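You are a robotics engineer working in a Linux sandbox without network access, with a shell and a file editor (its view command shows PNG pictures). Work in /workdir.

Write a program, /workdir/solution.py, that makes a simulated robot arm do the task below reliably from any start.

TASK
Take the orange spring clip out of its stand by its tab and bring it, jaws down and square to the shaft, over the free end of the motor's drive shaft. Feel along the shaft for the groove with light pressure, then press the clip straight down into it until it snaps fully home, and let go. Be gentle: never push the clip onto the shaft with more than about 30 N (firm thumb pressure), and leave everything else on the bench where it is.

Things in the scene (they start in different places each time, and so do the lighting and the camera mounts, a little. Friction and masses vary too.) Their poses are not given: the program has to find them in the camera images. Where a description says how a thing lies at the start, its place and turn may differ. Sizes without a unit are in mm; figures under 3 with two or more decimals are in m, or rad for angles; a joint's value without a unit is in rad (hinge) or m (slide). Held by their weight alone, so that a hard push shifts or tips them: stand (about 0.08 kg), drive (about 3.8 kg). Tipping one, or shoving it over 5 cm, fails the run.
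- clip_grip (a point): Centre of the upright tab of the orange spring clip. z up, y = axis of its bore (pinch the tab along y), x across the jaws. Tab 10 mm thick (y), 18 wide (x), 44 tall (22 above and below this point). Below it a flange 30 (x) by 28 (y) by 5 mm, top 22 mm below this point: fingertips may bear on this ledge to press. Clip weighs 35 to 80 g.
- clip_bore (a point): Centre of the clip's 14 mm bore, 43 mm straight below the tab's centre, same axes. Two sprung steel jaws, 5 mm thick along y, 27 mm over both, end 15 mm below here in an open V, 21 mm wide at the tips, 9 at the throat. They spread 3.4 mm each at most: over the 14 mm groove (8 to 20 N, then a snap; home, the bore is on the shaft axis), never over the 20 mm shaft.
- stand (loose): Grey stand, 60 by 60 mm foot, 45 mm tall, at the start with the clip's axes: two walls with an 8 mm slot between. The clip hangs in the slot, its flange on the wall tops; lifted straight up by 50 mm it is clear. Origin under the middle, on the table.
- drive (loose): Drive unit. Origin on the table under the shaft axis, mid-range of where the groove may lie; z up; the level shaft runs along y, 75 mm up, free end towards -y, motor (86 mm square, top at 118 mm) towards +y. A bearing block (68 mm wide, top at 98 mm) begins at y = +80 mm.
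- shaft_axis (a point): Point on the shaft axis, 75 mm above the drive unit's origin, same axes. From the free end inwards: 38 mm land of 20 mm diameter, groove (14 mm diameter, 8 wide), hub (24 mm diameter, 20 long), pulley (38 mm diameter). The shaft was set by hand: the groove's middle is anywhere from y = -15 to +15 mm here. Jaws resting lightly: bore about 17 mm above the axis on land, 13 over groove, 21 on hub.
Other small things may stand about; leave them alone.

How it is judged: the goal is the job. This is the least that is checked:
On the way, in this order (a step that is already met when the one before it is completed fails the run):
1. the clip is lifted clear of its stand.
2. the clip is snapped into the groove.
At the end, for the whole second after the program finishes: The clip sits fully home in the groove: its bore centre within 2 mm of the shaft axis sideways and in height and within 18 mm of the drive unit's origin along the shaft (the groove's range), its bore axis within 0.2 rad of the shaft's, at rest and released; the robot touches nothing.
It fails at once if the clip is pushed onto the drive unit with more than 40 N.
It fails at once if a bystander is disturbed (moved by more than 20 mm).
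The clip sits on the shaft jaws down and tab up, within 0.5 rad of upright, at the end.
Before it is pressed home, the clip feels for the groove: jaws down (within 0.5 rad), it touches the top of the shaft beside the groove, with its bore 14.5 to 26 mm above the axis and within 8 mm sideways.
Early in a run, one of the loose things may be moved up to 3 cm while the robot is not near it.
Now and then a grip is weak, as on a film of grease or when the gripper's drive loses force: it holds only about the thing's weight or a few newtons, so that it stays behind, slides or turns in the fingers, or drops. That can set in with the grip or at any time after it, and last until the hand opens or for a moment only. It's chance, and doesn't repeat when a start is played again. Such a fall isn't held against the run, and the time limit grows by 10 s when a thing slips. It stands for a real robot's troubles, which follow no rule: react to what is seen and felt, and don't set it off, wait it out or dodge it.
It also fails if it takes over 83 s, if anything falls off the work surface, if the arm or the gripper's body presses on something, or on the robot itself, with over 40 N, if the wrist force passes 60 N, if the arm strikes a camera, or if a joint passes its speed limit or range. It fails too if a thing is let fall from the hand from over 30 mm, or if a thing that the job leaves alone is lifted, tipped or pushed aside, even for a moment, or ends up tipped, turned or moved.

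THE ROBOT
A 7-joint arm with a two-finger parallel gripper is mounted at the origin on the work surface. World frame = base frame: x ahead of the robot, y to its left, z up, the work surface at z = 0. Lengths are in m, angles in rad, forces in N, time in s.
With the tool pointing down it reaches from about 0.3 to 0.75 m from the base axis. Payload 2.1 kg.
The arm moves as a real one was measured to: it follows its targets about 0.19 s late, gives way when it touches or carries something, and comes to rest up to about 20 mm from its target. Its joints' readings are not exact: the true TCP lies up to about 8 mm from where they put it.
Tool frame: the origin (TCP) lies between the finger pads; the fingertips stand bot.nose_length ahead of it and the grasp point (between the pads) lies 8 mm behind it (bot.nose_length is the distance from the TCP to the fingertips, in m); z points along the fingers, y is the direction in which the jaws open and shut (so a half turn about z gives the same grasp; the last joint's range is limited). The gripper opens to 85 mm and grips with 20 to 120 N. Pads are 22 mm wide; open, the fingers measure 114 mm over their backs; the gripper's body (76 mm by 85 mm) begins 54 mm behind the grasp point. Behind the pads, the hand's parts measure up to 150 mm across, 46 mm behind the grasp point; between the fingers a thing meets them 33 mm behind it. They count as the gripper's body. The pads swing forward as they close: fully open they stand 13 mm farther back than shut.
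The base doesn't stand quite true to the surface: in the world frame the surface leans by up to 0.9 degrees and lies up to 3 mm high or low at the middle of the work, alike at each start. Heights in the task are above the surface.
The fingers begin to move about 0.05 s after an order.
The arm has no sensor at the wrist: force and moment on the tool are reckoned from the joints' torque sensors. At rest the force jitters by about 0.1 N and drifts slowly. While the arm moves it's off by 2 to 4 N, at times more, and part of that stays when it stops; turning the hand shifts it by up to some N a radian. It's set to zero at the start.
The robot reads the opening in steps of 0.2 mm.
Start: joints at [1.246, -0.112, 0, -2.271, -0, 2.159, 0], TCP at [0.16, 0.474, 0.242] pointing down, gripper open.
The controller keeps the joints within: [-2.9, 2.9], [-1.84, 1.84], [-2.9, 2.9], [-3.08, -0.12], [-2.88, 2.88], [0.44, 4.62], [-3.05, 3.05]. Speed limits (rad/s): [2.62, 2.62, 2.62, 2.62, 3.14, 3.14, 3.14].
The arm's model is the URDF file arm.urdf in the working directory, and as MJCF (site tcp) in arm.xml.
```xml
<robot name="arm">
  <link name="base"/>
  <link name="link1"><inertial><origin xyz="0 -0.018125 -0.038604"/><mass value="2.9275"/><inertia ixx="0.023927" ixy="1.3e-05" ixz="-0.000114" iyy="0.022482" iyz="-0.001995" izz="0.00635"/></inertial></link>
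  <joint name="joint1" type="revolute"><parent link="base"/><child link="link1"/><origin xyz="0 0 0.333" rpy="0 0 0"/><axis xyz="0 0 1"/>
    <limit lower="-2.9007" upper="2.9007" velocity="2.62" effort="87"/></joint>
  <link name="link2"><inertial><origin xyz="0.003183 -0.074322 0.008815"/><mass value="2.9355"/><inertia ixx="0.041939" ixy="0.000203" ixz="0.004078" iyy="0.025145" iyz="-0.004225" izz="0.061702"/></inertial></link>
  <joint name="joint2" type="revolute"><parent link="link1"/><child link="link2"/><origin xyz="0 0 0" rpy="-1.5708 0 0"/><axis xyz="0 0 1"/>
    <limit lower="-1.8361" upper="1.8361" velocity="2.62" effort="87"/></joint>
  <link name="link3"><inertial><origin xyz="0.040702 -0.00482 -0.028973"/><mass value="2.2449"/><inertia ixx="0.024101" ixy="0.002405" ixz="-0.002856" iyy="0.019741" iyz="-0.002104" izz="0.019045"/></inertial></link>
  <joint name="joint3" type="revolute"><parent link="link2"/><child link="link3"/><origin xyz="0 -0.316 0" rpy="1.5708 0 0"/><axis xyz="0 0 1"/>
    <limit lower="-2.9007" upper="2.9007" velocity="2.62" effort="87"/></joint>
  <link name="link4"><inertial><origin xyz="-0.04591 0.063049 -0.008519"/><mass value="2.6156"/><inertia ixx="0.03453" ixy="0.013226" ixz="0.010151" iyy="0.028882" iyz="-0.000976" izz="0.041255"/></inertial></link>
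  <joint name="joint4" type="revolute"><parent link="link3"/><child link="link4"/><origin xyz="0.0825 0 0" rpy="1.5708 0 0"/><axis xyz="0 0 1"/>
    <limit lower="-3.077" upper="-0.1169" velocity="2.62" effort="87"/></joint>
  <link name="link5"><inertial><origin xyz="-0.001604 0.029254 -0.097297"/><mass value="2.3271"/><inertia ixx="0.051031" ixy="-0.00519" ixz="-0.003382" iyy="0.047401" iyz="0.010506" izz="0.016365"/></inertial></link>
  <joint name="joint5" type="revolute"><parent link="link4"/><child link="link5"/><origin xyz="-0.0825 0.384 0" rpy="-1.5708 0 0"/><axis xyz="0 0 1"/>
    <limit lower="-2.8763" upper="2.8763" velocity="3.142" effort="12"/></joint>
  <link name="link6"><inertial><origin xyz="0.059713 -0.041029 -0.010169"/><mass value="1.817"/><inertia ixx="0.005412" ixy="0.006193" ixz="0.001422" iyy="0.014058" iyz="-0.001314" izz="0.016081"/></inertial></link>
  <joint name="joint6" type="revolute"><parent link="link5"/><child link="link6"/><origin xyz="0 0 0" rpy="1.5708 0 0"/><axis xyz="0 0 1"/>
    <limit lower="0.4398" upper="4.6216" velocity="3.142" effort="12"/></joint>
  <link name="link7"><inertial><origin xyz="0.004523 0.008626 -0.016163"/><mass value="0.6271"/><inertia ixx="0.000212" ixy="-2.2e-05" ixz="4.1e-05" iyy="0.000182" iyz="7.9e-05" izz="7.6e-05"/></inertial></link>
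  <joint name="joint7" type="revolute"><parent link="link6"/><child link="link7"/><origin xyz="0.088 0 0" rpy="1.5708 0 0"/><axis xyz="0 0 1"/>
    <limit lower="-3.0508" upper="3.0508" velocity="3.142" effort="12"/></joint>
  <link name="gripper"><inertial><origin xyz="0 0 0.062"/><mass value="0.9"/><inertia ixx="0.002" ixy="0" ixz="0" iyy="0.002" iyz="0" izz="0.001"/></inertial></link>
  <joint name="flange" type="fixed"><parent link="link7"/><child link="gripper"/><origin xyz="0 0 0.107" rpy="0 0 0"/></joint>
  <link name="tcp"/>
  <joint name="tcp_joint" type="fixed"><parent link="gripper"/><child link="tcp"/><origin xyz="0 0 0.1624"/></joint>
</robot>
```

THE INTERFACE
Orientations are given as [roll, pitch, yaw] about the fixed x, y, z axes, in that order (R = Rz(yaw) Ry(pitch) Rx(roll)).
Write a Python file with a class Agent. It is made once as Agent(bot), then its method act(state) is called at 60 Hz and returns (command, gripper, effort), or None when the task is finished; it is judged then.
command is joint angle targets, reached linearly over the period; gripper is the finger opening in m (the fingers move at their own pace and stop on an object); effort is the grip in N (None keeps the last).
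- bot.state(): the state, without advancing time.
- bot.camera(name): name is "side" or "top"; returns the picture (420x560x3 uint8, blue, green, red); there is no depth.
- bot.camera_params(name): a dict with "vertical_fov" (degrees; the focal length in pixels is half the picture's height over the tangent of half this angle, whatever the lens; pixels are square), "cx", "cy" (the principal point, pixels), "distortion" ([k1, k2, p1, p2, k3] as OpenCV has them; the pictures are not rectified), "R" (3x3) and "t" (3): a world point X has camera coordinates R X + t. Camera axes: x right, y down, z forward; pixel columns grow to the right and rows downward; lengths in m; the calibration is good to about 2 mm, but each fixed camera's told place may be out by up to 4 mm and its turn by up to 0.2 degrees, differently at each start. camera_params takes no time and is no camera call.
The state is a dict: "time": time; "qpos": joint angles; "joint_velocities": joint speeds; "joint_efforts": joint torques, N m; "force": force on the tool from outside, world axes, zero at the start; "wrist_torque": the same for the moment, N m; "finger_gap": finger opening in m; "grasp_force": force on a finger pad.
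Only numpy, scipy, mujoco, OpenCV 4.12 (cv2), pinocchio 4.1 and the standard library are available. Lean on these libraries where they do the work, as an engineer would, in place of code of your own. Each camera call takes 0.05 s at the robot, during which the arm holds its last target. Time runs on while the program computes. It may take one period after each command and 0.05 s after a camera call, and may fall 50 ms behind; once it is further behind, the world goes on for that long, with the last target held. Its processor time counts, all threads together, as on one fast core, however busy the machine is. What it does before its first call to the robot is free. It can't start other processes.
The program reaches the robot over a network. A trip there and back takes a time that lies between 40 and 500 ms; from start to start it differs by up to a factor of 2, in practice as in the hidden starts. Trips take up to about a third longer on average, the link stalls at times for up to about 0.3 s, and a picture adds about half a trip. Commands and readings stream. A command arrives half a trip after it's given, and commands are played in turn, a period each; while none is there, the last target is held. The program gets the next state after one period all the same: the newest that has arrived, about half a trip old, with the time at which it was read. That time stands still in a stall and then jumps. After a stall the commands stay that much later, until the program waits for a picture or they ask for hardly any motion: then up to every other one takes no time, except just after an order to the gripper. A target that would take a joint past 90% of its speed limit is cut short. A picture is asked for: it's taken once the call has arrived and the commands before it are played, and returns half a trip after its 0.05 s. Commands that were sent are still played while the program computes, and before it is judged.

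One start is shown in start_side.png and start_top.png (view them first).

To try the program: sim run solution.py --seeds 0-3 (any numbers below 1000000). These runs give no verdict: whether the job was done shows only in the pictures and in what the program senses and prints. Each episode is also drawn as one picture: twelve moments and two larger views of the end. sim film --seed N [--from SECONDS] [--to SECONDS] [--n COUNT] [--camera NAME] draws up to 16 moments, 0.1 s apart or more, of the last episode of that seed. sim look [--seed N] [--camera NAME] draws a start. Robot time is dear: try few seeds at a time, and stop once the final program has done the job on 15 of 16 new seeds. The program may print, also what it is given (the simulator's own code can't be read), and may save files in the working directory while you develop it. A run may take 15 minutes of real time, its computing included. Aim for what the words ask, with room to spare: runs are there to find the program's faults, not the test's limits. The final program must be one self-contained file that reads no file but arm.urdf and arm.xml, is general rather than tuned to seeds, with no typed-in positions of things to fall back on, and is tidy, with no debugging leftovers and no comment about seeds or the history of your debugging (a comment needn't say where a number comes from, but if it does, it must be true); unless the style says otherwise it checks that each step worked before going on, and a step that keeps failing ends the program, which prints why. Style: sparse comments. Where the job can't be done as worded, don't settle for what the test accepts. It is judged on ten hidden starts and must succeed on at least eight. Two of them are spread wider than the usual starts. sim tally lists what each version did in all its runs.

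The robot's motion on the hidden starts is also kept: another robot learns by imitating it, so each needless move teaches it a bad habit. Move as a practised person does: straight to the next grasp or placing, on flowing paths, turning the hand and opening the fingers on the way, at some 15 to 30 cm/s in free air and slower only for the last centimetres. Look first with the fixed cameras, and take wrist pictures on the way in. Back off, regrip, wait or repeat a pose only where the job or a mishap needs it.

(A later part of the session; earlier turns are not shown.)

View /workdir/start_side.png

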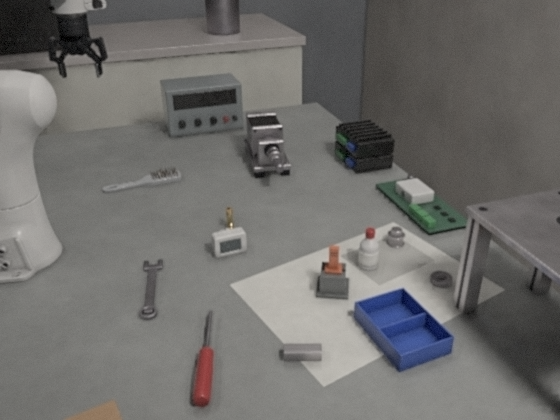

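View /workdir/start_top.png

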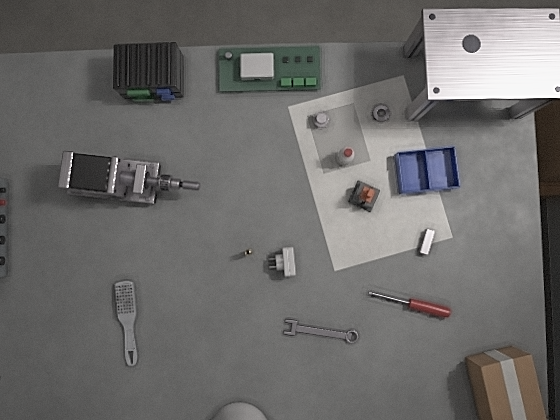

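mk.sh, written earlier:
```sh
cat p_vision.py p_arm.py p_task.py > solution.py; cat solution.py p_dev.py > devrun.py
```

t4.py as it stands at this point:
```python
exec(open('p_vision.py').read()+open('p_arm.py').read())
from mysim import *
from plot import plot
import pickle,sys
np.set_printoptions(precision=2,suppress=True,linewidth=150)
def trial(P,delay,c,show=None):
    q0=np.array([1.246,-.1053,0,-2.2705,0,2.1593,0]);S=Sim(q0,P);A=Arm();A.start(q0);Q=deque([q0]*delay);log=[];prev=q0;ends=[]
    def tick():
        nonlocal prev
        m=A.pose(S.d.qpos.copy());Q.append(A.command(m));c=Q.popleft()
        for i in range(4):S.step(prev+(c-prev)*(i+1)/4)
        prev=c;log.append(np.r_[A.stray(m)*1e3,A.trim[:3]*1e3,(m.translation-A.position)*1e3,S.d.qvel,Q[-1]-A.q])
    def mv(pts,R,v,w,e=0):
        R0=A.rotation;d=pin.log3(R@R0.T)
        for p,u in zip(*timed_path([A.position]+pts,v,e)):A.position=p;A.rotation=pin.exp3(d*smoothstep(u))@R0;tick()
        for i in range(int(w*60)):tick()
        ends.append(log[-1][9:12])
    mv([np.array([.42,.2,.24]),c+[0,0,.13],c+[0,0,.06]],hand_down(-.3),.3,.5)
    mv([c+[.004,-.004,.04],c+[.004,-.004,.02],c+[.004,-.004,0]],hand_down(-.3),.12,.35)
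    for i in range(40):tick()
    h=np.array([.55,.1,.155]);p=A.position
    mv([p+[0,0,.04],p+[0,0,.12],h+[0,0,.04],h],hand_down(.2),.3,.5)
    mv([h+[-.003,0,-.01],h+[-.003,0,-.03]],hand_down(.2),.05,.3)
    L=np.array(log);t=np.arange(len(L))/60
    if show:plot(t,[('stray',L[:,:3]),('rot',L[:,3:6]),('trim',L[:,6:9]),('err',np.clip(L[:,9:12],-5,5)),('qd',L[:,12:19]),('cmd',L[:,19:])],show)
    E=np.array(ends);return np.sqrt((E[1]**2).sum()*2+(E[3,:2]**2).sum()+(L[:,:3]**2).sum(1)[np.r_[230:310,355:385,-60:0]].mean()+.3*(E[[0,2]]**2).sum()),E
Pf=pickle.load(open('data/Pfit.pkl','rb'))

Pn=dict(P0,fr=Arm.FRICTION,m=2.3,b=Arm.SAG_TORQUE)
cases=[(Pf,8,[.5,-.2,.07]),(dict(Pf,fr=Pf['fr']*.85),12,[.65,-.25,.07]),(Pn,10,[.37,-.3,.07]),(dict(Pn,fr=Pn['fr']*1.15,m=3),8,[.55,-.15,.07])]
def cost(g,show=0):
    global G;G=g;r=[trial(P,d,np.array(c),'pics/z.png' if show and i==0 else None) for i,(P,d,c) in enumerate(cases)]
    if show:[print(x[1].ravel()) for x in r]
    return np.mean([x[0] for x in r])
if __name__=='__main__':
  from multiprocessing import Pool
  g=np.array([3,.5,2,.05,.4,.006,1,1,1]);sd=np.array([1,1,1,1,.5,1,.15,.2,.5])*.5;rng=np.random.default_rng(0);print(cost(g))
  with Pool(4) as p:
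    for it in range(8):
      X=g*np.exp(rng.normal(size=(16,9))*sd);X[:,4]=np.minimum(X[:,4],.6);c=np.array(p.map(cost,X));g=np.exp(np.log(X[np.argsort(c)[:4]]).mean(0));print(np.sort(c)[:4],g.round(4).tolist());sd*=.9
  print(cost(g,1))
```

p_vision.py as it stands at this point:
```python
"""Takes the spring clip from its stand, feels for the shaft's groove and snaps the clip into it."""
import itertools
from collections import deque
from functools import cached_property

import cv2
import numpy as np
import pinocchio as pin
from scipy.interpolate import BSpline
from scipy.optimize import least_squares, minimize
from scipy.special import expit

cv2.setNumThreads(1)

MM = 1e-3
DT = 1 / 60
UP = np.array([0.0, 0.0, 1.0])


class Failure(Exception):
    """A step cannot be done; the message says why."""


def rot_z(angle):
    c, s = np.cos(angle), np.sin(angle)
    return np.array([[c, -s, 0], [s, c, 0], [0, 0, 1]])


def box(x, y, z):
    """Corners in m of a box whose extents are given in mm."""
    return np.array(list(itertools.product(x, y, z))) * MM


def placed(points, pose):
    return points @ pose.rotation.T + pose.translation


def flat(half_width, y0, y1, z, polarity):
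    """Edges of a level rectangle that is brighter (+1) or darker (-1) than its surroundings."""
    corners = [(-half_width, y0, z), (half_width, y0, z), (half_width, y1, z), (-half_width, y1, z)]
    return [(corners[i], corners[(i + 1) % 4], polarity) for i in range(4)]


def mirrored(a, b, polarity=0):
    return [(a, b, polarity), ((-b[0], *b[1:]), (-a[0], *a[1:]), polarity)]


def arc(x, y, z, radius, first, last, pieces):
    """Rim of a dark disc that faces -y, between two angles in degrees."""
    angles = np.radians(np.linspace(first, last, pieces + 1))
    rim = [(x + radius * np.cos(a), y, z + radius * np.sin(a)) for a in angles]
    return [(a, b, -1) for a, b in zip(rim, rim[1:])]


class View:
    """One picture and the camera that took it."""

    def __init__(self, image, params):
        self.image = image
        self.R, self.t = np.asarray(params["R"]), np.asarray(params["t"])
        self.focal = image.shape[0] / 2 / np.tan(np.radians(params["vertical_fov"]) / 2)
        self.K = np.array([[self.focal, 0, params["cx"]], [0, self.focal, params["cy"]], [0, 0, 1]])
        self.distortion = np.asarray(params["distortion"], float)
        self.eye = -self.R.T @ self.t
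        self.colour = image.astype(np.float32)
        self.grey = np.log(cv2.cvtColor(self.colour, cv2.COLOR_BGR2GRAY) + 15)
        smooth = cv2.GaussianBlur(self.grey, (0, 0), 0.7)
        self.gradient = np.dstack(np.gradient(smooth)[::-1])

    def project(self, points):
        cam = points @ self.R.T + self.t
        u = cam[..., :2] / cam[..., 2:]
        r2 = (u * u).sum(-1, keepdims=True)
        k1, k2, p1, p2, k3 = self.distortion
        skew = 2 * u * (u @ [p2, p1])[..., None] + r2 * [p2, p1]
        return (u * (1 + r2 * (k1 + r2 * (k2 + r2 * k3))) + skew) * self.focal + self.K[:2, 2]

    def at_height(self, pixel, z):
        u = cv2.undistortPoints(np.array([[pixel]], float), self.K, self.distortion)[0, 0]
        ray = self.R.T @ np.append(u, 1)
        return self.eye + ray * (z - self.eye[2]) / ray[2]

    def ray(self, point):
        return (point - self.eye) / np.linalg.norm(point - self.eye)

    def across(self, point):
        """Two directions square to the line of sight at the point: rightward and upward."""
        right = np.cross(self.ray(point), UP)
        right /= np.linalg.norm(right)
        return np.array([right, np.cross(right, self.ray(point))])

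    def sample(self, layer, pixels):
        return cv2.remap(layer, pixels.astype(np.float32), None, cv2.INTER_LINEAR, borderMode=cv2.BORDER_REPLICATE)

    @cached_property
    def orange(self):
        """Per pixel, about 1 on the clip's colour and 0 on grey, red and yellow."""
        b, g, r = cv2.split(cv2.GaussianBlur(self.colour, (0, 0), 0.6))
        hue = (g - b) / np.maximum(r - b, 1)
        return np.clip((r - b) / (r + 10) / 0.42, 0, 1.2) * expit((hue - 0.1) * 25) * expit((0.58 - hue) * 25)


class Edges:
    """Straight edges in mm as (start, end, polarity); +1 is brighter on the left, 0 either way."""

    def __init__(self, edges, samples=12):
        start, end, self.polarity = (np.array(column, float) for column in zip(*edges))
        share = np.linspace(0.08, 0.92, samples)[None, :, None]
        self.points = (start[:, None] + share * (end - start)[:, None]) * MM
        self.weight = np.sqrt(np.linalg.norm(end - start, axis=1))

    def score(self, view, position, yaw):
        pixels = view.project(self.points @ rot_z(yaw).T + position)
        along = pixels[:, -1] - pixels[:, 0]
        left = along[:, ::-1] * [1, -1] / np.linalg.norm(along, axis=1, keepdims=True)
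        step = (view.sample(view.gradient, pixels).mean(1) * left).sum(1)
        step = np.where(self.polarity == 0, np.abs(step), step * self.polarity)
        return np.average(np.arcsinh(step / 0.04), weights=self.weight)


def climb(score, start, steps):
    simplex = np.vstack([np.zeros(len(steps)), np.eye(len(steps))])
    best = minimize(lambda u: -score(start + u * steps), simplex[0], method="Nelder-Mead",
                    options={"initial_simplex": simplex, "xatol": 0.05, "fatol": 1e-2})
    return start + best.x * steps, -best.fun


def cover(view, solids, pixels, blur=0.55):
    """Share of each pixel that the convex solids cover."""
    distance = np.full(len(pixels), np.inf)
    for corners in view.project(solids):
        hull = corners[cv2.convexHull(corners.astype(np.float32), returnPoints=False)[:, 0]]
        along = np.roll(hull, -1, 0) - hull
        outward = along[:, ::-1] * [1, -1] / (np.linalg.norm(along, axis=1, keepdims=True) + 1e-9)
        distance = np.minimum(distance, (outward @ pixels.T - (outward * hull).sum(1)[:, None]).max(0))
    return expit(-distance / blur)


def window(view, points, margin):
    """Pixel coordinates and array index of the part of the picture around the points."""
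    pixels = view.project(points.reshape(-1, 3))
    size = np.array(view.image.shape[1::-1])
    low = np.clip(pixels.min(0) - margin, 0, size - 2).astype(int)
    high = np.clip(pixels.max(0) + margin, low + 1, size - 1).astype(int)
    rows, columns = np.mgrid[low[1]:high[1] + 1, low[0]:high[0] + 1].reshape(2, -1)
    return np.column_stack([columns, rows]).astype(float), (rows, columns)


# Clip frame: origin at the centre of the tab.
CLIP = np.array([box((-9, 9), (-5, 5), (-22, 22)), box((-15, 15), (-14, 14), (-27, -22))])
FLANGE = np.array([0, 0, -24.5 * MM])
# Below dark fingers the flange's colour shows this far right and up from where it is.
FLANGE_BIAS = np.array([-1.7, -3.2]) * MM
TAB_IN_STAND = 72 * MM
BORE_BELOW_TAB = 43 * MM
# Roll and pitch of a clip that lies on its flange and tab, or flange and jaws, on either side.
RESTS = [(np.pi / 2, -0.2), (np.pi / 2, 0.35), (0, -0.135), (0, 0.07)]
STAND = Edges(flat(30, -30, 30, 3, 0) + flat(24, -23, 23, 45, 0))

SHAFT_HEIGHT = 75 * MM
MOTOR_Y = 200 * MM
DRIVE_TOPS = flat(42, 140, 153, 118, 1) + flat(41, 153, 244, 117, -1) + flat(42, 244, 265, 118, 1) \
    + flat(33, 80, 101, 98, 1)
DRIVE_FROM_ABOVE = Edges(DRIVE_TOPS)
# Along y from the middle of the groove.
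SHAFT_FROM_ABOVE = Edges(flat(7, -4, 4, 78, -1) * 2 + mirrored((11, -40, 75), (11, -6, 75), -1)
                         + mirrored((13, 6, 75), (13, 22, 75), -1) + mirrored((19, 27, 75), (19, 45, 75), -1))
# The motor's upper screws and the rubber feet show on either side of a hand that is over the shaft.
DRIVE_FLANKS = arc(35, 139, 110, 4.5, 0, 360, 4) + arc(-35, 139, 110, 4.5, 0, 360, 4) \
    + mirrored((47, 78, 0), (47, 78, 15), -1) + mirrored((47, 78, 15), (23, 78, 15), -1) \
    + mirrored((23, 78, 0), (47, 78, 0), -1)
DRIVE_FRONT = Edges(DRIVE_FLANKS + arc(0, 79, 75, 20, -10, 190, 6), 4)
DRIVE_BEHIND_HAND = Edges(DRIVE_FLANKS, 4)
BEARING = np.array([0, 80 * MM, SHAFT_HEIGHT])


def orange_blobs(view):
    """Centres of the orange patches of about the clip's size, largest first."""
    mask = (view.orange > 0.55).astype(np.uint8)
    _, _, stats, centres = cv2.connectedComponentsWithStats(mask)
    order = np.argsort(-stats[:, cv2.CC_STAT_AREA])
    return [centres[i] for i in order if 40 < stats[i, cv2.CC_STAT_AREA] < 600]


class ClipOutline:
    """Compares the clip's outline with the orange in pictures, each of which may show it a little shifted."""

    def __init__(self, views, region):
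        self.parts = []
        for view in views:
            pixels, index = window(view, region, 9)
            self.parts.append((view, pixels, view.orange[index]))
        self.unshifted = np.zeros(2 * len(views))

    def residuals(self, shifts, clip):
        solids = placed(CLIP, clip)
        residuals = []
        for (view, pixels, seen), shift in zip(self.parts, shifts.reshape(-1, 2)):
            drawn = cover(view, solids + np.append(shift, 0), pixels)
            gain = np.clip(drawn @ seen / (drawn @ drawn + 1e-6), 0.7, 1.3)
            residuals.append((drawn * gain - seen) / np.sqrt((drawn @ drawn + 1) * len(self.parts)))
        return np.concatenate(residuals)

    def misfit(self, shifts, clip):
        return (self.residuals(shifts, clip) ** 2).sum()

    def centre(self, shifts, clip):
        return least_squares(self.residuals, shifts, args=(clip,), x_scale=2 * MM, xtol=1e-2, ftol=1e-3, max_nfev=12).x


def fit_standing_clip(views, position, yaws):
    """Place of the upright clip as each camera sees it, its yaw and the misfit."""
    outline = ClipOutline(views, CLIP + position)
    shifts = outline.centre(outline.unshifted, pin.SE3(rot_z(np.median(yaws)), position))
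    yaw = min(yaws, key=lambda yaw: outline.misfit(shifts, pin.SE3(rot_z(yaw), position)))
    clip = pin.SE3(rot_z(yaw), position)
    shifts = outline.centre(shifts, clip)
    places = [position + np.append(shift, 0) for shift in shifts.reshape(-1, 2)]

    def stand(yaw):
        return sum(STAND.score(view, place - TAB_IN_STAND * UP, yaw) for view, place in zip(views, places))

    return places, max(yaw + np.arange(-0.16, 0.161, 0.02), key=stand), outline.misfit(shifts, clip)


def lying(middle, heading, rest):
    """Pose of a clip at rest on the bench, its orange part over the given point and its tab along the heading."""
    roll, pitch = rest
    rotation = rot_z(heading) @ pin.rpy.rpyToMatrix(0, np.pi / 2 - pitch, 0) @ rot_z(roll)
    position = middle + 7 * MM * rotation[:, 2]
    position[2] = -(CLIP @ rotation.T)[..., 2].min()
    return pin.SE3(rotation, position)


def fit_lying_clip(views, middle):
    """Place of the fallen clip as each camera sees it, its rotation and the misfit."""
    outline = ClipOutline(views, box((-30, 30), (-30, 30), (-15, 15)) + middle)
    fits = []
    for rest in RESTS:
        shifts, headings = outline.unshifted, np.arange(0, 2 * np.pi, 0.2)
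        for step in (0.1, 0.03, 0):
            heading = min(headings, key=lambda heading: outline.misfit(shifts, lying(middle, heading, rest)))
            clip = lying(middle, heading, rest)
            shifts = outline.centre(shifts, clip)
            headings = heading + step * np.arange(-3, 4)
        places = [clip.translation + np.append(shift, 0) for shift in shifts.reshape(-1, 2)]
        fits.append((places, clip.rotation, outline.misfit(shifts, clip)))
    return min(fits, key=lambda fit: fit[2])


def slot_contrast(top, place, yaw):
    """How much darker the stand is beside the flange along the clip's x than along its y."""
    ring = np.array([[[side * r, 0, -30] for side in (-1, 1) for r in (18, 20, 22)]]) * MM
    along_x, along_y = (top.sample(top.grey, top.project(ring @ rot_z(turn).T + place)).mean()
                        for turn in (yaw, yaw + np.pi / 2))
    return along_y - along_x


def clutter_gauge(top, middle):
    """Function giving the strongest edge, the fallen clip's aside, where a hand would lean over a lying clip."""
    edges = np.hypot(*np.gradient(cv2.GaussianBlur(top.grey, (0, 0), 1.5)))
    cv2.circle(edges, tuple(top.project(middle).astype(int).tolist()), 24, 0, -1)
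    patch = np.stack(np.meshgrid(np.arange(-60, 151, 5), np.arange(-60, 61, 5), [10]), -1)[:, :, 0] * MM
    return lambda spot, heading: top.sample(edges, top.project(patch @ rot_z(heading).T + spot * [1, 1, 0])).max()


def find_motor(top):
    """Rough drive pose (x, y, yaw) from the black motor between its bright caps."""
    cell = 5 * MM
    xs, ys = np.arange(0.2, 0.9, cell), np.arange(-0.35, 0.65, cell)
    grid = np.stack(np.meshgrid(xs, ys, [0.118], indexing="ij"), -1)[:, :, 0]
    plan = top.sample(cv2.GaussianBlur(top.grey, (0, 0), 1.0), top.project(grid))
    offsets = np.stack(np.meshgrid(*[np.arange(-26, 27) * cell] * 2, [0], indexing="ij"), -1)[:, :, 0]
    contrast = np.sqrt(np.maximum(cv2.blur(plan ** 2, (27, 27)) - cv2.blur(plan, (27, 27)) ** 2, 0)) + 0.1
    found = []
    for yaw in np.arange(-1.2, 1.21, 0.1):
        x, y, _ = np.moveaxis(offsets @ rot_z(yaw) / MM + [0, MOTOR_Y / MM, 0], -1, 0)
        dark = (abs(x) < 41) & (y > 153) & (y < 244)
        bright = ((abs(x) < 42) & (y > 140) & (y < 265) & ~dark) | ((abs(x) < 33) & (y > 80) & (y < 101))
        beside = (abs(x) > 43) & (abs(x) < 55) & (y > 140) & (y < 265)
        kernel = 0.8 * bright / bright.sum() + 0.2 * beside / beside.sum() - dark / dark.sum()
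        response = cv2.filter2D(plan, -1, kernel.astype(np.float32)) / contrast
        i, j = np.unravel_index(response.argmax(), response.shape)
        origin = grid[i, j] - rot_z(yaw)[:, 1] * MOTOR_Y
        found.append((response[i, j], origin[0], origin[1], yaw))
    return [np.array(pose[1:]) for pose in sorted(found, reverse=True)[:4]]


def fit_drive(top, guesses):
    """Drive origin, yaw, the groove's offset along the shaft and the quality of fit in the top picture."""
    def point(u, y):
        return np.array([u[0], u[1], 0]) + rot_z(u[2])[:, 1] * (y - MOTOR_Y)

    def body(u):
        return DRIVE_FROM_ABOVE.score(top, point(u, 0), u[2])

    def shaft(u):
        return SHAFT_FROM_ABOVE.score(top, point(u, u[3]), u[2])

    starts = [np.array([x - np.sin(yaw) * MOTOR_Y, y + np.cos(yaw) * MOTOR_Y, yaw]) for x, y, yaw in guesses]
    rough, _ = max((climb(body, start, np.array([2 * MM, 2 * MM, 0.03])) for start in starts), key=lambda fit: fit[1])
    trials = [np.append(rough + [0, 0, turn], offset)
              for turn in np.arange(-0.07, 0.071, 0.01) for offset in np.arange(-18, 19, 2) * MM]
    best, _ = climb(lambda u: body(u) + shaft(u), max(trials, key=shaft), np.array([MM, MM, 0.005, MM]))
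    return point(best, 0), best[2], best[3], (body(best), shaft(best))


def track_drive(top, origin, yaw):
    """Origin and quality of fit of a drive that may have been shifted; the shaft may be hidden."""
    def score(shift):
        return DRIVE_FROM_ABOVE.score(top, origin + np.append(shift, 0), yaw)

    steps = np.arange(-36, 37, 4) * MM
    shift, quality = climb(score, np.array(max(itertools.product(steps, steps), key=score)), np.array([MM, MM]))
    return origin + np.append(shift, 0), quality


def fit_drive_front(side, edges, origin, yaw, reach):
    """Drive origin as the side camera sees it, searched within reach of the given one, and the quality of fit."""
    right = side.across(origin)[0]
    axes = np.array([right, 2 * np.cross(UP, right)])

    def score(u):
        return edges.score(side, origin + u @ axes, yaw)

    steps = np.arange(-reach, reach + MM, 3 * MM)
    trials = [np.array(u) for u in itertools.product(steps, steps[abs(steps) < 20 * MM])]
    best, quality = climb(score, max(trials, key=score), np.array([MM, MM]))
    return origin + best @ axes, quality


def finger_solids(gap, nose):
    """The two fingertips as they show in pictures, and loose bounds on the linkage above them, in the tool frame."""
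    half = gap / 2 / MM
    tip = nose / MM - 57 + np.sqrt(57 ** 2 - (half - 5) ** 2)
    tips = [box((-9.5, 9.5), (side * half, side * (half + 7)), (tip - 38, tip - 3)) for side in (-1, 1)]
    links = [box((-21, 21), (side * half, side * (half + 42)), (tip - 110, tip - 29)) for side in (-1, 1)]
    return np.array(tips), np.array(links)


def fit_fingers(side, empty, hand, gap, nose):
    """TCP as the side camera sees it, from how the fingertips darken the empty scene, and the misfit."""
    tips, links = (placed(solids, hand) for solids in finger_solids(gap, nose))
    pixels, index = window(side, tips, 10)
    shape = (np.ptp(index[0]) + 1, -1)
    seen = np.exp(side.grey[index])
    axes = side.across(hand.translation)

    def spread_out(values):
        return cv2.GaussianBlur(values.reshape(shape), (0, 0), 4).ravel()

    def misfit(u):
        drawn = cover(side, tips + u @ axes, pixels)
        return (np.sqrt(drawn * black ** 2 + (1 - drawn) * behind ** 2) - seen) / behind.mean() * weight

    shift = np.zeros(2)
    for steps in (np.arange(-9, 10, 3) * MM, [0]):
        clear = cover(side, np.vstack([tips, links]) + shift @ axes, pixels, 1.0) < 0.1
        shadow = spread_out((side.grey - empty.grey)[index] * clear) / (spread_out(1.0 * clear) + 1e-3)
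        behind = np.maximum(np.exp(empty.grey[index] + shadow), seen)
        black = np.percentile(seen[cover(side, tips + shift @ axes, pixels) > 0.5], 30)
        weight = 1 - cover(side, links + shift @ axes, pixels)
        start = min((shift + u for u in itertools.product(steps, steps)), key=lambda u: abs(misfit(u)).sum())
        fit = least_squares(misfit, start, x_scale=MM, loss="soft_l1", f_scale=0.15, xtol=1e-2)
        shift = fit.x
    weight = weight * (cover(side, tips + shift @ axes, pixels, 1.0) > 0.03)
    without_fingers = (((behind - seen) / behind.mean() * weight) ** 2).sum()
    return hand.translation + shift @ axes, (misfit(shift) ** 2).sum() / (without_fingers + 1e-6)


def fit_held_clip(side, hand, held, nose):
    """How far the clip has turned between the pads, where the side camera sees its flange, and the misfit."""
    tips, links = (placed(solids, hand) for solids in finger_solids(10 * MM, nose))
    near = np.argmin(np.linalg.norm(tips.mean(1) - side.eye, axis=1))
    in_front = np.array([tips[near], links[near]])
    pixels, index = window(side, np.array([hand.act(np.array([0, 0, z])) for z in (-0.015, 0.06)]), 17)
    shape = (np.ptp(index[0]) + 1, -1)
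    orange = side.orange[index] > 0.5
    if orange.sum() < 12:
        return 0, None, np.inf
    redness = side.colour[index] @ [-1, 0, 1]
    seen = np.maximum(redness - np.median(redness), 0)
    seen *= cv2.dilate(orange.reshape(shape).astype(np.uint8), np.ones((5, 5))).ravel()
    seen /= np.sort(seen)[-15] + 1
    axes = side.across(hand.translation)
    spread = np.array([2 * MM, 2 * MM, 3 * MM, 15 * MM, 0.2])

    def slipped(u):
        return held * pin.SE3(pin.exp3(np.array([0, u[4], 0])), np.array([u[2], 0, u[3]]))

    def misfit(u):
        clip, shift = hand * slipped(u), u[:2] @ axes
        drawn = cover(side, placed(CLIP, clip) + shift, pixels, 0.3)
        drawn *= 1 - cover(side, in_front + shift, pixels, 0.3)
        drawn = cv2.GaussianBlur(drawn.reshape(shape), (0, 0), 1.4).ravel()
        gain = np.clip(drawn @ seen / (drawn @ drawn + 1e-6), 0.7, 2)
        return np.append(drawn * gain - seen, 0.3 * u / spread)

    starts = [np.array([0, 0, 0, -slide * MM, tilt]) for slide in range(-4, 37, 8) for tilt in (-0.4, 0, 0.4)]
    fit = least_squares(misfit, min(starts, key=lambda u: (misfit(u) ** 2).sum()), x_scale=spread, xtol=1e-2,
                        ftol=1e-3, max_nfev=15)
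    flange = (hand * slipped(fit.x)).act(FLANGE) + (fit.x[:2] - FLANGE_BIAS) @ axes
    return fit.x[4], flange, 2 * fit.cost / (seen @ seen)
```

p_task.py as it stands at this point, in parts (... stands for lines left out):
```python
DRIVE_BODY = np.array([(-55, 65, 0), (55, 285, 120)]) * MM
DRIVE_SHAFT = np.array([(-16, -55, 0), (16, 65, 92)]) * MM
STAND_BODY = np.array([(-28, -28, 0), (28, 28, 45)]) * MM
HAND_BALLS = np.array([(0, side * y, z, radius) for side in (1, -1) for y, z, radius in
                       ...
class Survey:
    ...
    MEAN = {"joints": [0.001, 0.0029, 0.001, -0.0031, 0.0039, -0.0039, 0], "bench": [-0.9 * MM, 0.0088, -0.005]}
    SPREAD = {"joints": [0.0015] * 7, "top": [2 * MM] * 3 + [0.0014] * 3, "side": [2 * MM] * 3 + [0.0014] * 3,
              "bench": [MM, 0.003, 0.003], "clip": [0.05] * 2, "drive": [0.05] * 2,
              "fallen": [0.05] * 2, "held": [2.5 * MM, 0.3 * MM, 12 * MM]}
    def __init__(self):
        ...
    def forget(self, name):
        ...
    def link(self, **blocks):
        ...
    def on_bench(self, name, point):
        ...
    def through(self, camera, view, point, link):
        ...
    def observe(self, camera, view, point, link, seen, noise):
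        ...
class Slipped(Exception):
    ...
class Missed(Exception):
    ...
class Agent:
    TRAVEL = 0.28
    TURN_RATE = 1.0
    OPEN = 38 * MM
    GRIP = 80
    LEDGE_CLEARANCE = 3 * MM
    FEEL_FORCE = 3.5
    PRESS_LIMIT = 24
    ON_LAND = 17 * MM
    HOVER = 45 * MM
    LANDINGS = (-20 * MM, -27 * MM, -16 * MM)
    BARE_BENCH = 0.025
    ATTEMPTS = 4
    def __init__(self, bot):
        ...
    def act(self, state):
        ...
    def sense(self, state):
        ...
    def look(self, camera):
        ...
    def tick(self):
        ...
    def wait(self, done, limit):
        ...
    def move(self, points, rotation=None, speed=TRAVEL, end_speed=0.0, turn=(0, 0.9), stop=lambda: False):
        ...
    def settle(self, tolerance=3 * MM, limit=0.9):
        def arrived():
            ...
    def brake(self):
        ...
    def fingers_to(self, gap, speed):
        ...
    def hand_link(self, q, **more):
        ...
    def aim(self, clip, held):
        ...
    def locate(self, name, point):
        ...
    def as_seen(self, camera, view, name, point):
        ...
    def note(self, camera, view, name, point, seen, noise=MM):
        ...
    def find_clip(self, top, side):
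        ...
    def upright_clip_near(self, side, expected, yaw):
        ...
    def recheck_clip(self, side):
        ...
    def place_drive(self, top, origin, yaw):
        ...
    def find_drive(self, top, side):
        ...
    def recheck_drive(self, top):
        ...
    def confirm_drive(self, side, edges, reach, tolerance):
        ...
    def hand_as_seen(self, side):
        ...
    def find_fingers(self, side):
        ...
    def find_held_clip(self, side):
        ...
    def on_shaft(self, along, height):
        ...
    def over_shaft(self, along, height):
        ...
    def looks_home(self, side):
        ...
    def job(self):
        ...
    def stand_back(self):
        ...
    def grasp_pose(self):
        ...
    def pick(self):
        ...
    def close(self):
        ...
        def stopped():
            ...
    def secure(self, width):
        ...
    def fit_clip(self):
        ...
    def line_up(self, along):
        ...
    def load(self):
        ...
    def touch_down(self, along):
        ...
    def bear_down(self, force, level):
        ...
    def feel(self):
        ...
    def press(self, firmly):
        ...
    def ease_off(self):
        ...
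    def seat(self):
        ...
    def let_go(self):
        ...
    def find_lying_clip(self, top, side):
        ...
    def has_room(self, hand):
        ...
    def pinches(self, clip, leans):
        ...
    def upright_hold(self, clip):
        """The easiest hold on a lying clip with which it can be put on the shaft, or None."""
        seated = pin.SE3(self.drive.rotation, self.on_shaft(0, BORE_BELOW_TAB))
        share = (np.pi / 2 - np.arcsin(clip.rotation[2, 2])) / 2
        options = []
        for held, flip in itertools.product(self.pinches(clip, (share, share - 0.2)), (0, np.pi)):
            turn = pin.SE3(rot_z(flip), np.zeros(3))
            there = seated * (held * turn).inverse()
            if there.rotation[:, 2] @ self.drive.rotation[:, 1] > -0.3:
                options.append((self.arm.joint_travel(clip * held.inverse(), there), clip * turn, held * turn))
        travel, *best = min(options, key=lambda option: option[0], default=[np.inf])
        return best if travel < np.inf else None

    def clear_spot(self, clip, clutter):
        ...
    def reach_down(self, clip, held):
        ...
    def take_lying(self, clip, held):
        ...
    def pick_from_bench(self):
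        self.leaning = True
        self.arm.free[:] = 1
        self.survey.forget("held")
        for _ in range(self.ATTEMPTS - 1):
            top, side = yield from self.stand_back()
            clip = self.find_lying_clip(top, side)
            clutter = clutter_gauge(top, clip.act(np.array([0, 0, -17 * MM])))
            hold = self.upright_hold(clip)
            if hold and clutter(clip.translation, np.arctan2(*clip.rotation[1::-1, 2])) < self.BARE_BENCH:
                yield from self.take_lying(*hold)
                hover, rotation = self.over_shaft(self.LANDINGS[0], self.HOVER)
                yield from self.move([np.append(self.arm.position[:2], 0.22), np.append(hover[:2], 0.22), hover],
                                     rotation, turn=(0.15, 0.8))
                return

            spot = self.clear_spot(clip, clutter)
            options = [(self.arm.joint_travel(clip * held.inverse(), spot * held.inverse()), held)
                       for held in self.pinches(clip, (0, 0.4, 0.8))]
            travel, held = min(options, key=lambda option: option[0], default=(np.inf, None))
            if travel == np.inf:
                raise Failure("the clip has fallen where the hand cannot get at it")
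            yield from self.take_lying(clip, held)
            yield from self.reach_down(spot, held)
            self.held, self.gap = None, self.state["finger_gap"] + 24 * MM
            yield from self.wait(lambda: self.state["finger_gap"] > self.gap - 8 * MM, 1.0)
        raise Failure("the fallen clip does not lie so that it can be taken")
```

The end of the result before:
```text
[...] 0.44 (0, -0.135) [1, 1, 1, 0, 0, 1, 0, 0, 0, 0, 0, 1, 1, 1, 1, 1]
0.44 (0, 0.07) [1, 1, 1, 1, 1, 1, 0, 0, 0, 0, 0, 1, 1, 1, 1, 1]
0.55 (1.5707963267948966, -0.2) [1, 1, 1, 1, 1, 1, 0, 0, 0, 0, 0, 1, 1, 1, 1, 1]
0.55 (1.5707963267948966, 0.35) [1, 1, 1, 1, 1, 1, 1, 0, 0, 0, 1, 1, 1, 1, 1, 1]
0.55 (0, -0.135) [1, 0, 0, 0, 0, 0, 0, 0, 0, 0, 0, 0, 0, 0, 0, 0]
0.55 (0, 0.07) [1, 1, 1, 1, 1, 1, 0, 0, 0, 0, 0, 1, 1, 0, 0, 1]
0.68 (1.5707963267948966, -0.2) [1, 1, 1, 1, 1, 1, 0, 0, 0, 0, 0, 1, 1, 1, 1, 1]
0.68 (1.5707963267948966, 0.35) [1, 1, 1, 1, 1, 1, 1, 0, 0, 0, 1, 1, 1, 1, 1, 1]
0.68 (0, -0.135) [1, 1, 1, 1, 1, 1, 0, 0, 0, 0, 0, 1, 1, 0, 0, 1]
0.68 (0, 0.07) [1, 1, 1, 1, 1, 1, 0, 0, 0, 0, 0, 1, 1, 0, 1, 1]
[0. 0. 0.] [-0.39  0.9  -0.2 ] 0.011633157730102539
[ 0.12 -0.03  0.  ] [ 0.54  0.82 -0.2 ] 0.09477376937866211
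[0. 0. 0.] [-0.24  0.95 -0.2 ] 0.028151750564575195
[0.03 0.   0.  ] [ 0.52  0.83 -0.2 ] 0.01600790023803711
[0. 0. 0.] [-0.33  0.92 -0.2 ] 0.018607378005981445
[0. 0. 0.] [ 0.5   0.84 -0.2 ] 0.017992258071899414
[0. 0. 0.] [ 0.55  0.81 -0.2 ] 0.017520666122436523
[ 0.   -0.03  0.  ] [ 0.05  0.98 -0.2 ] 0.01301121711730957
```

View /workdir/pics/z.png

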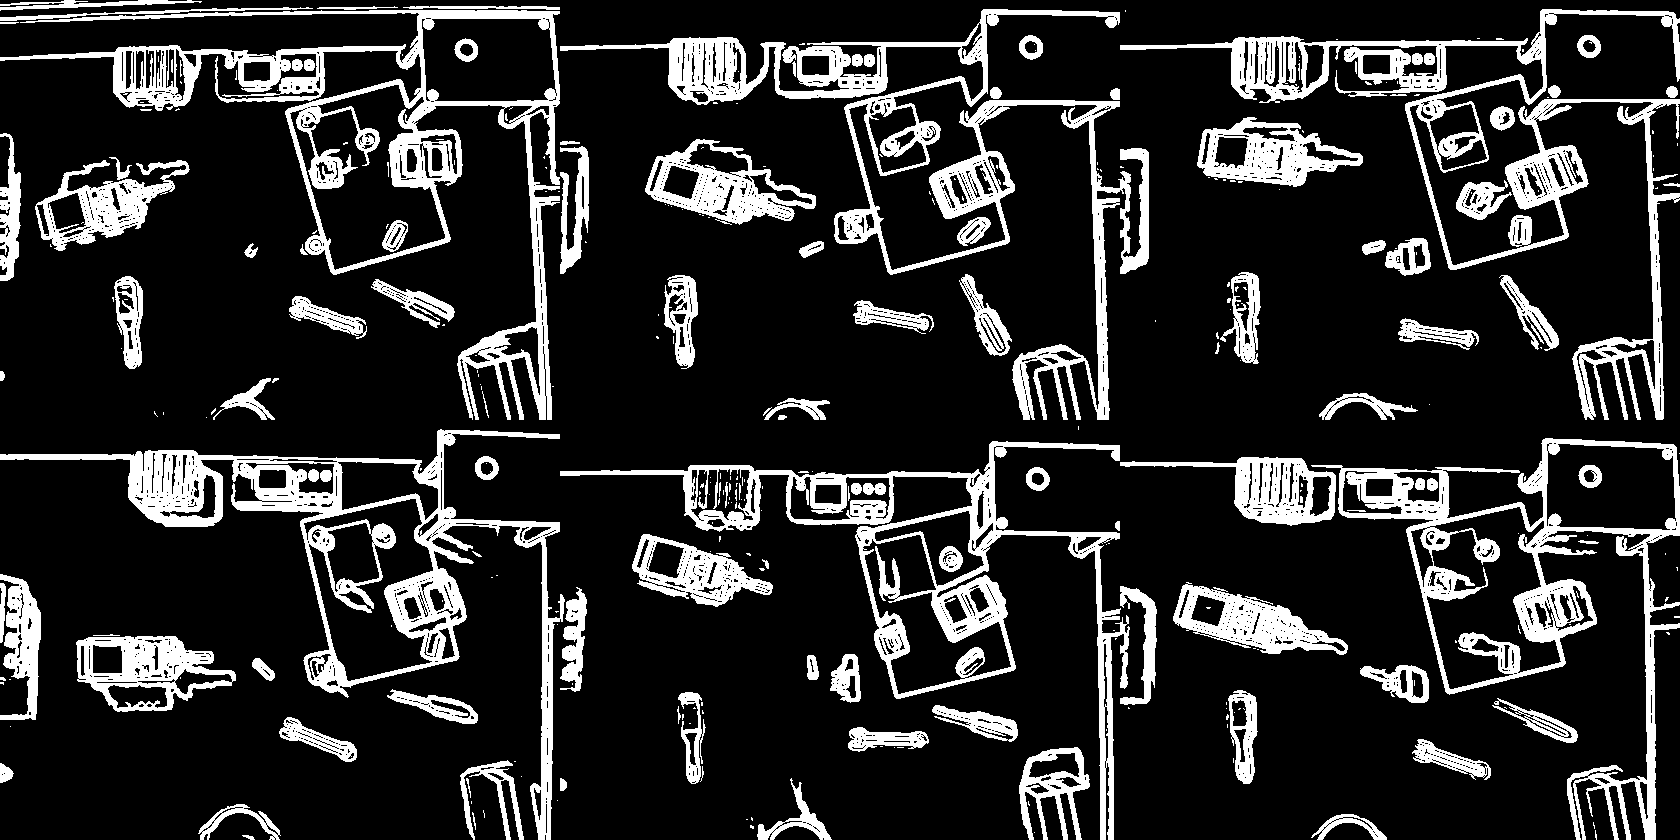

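```bash
cd /workdir; python - <<'E'
s=open('p_vision.py').read()
s=s.replace("def clutter_gauge(top, middle):","def clutter_gauge(top, clip):").replace("    cv2.circle(edges, tuple(top.project(middle).astype(int).tolist()), 24, 0, -1)","    ends = top.project(placed(np.array([[0, 0, 15], [0, 0, -50]]) * MM, clip)).astype(int).tolist()\n    cv2.line(edges, *ends, 0, 30)")
open('p_vision.py','w').write(s)
s=open('p_task.py').read()
s=s.replace("clutter_gauge(top, clip.act(np.array([0, 0, -17 * MM])))","clutter_gauge(top, clip)").replace("(share, share - 0.2)","share + np.array([0, 0.15, -0.15])")
open('p_task.py','w').write(s)
E
sh mk.sh; sed 's/^_DROP=None/_DROP=70/' devrun.py > droprun.py; sim run droprun.py --seeds 21-23 | tee o2.txt
```

```text
seed 21: ran (54.24 s, 2.91 s of it while the program computed)
  peaks (forces smoothed over 0.04 s; joint_speed as a share of its limit): {'wrist_N': 2.52, 'joint_speed': 0.45}
  printed:
    0.0 fit_standing_clip ([[531.2, -301.3], [522.7, -312.9]], 0.44, 0.088) cpu 0.13
    0.0 slot_contrast 0.4 cpu 0.00
    0.0 fit_drive (array([508.175, 167.597]), -0.248, -3.3, array([2.294, 2.286])) cpu 0.09
    0.0 fit_drive_front (array([-0.2, -0.5]), 2.47) cpu 0.01
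    4.6 fit_standing_clip ([[522.8, -312.8]], 0.44, 0.049) cpu 0.02
    4.6 fit_fingers (array([0.3, 1.1, 1.8]), 0.052) cpu 0.03
    6.5 track_drive (array([523.9, 142.5]), 2.31) cpu 0.06
    6.5 fit_drive (array([523.905, 142.523]), -0.248, -3.8, array([2.305, 2.275])) cpu 0.07
    Trying again: the clip slid out of the fingers
    9.0 fit_standing_clip ([[501.5, -252.6]], 0.18, 0.376) cpu 0.03
    11.0 fit_lying_clip ([[539.8, -193.5, 9.4], [533.7, -200.3, 9.4]], array([ 0.519, -0.832, -0.199]), array([-0.   ,  0.98 , -0.199]), 0.085) cpu 0.46
    Trying again: the fingers did not close on the tab
    20.0 fit_lying_clip ([[540.2, -193.0, 9.4], [534.0, -199.9, 9.4]], array([ 0.519, -0.832, -0.199]), array([-0.   ,  0.98 , -0.199]), 0.083) cpu 0.38
    Trying again: the fingers did not close on the tab
    28.6 fit_lying_clip ([[540.9, -192.7, 9.4], [534.6, -199.2, 9.4]], array([ 0.519, -0.832, -0.199]), array([-0.   ,  0.98 , -0.199]), 0.083) cpu 0.50
    Trying again: the fingers did not close on the tab
    37.3 fit_lying_clip ([[538.3, -183.9, 9.4], [532.2, -191.3, 9.4]], array([ 0.543, -0.816, -0.199]), array([-0.   ,  0.98 , -0.199]), 0.079) cpu 0.44
    Trying again: the fingers did not close on the tab
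    45.9 fit_lying_clip ([[539.2, -183.3, 9.4], [533.0, -190.7, 9.4]], array([ 0.543, -0.816, -0.199]), array([-0.   ,  0.98 , -0.199]), 0.08) cpu 0.46
    Trying again: the fingers did not close on the tab
    Stopped: the clip keeps slipping from the fingers
    log 615432017
seed 22: ran (61.92 s, 2.83 s of it while the program computed)
  peaks (forces smoothed over 0.04 s; joint_speed as a share of its limit): {'wrist_N': 2.95, 'joint_speed': 0.41}
  printed:
    0.0 fit_standing_clip ([[621.0, -332.5], [621.7, -328.8]], -0.42, 0.052) cpu 0.06
    0.0 slot_contrast 0.18 cpu 0.00
    0.0 fit_drive (array([548.785,  58.028]), 0.096, 1.1, array([2.614, 2.114])) cpu 0.07
    0.0 fit_drive_front (array([-1.3, -0.5]), 1.84) cpu 0.01
    5.0 fit_standing_clip ([[621.8, -329.4]], -0.44, 0.047) cpu 0.03
    5.0 fit_fingers (array([-0.4, -0. , -0.3]), 0.033) cpu 0.03
    7.7 track_drive (array([566.1,  47.6]), 2.6) cpu 0.07
    7.7 fit_drive (array([565.94 ,  47.685]), 0.096, 0.6, array([2.599, 2.209])) cpu 0.08
    Trying again: the clip slid out of the fingers
    12.3 fit_lying_clip ([[637.8, -109.8, 9.4], [643.8, -96.0, 9.4]], array([ 0.445,  0.873, -0.199]), array([-0.   ,  0.98 , -0.199]), 0.094) cpu 0.44
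    Trying again: the fingers did not close on the tab
    22.4 fit_lying_clip ([[635.4, -108.3, 9.4], [639.6, -96.0, 9.4]], array([ 0.382,  0.902, -0.199]), array([-0.   ,  0.98 , -0.199]), 0.087) cpu 0.43
    Trying again: the fingers did not close on the tab
    31.9 fit_lying_clip ([[631.9, -107.9, 9.4], [637.2, -95.1, 9.4]], array([ 0.328,  0.924, -0.199]), array([-0.   ,  0.98 , -0.199]), 0.103) cpu 0.42
    Trying again: the fingers did not close on the tab
    41.6 fit_lying_clip ([[628.6, -107.1, 9.4], [632.9, -94.8, 9.4]], array([ 0.234,  0.952, -0.199]), array([-0.   ,  0.98 , -0.199]), 0.109) cpu 0.45
    Trying again: the fingers did not close on the tab
    52.4 fit_lying_clip ([[625.5, -107.6, 9.4], [628.3, -96.3, 9.4]], array([ 0.138,  0.97 , -0.199]), array([-0.   ,  0.98 , -0.199]), 0.101) cpu 0.55
    Trying again: the fingers did not close on the tab
    Stopped: the clip keeps slipping from the fingers
    log 270052818
seed 23: ran (14.57 s, 1.45 s of it while the program computed)
  peaks (forces smoothed over 0.04 s; joint_speed as a share of its limit): {'wrist_N': 2.12, 'joint_speed': 0.55}
  printed:
    0.0 fit_standing_clip ([[637.2, -191.4], [630.7, -194.2]], 0.28, 0.077) cpu 0.05
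    0.0 slot_contrast 0.53 cpu 0.00
    0.0 fit_drive (array([613.467, -27.77 ]), -0.227, -5.2, array([2.666, 2.359])) cpu 0.09
    0.0 fit_drive_front (array([-1.2, -0.9]), 2.53) cpu 0.01
    4.5 fit_standing_clip ([[630.6, -194.3]], 0.28, 0.056) cpu 0.02
    4.5 fit_fingers (array([-2.4,  0.9, -0.4]), 0.043) cpu 0.03
    6.4 track_drive (array([624.2, -48.8]), 2.71) cpu 0.08
    6.4 fit_drive (array([624.719, -48.991]), -0.225, -2.2, array([2.702, 1.143])) cpu 0.09
    Trying again: the clip slid out of the fingers
    9.0 fit_standing_clip ([[649.3, -131.7]], 0.0, 0.511) cpu 0.02
    Stopped: the clip has fallen where the hand cannot get at it
    11.6 fit_lying_clip ([[675.2, -59.6, 9.4], [669.7, -57.6, 9.4]], array([-0.855,  0.48 , -0.199]), array([-0.   ,  0.98 , -0.199]), 0.144) cpu 0.36
    log 239369766
seed 21 drawn, picture: /workdir/pics/film_33_21.png
seed 22 drawn, picture: /workdir/pics/film_33_22.png
seed 23 drawn, picture: /workdir/pics/film_33_23.png
3 run
```

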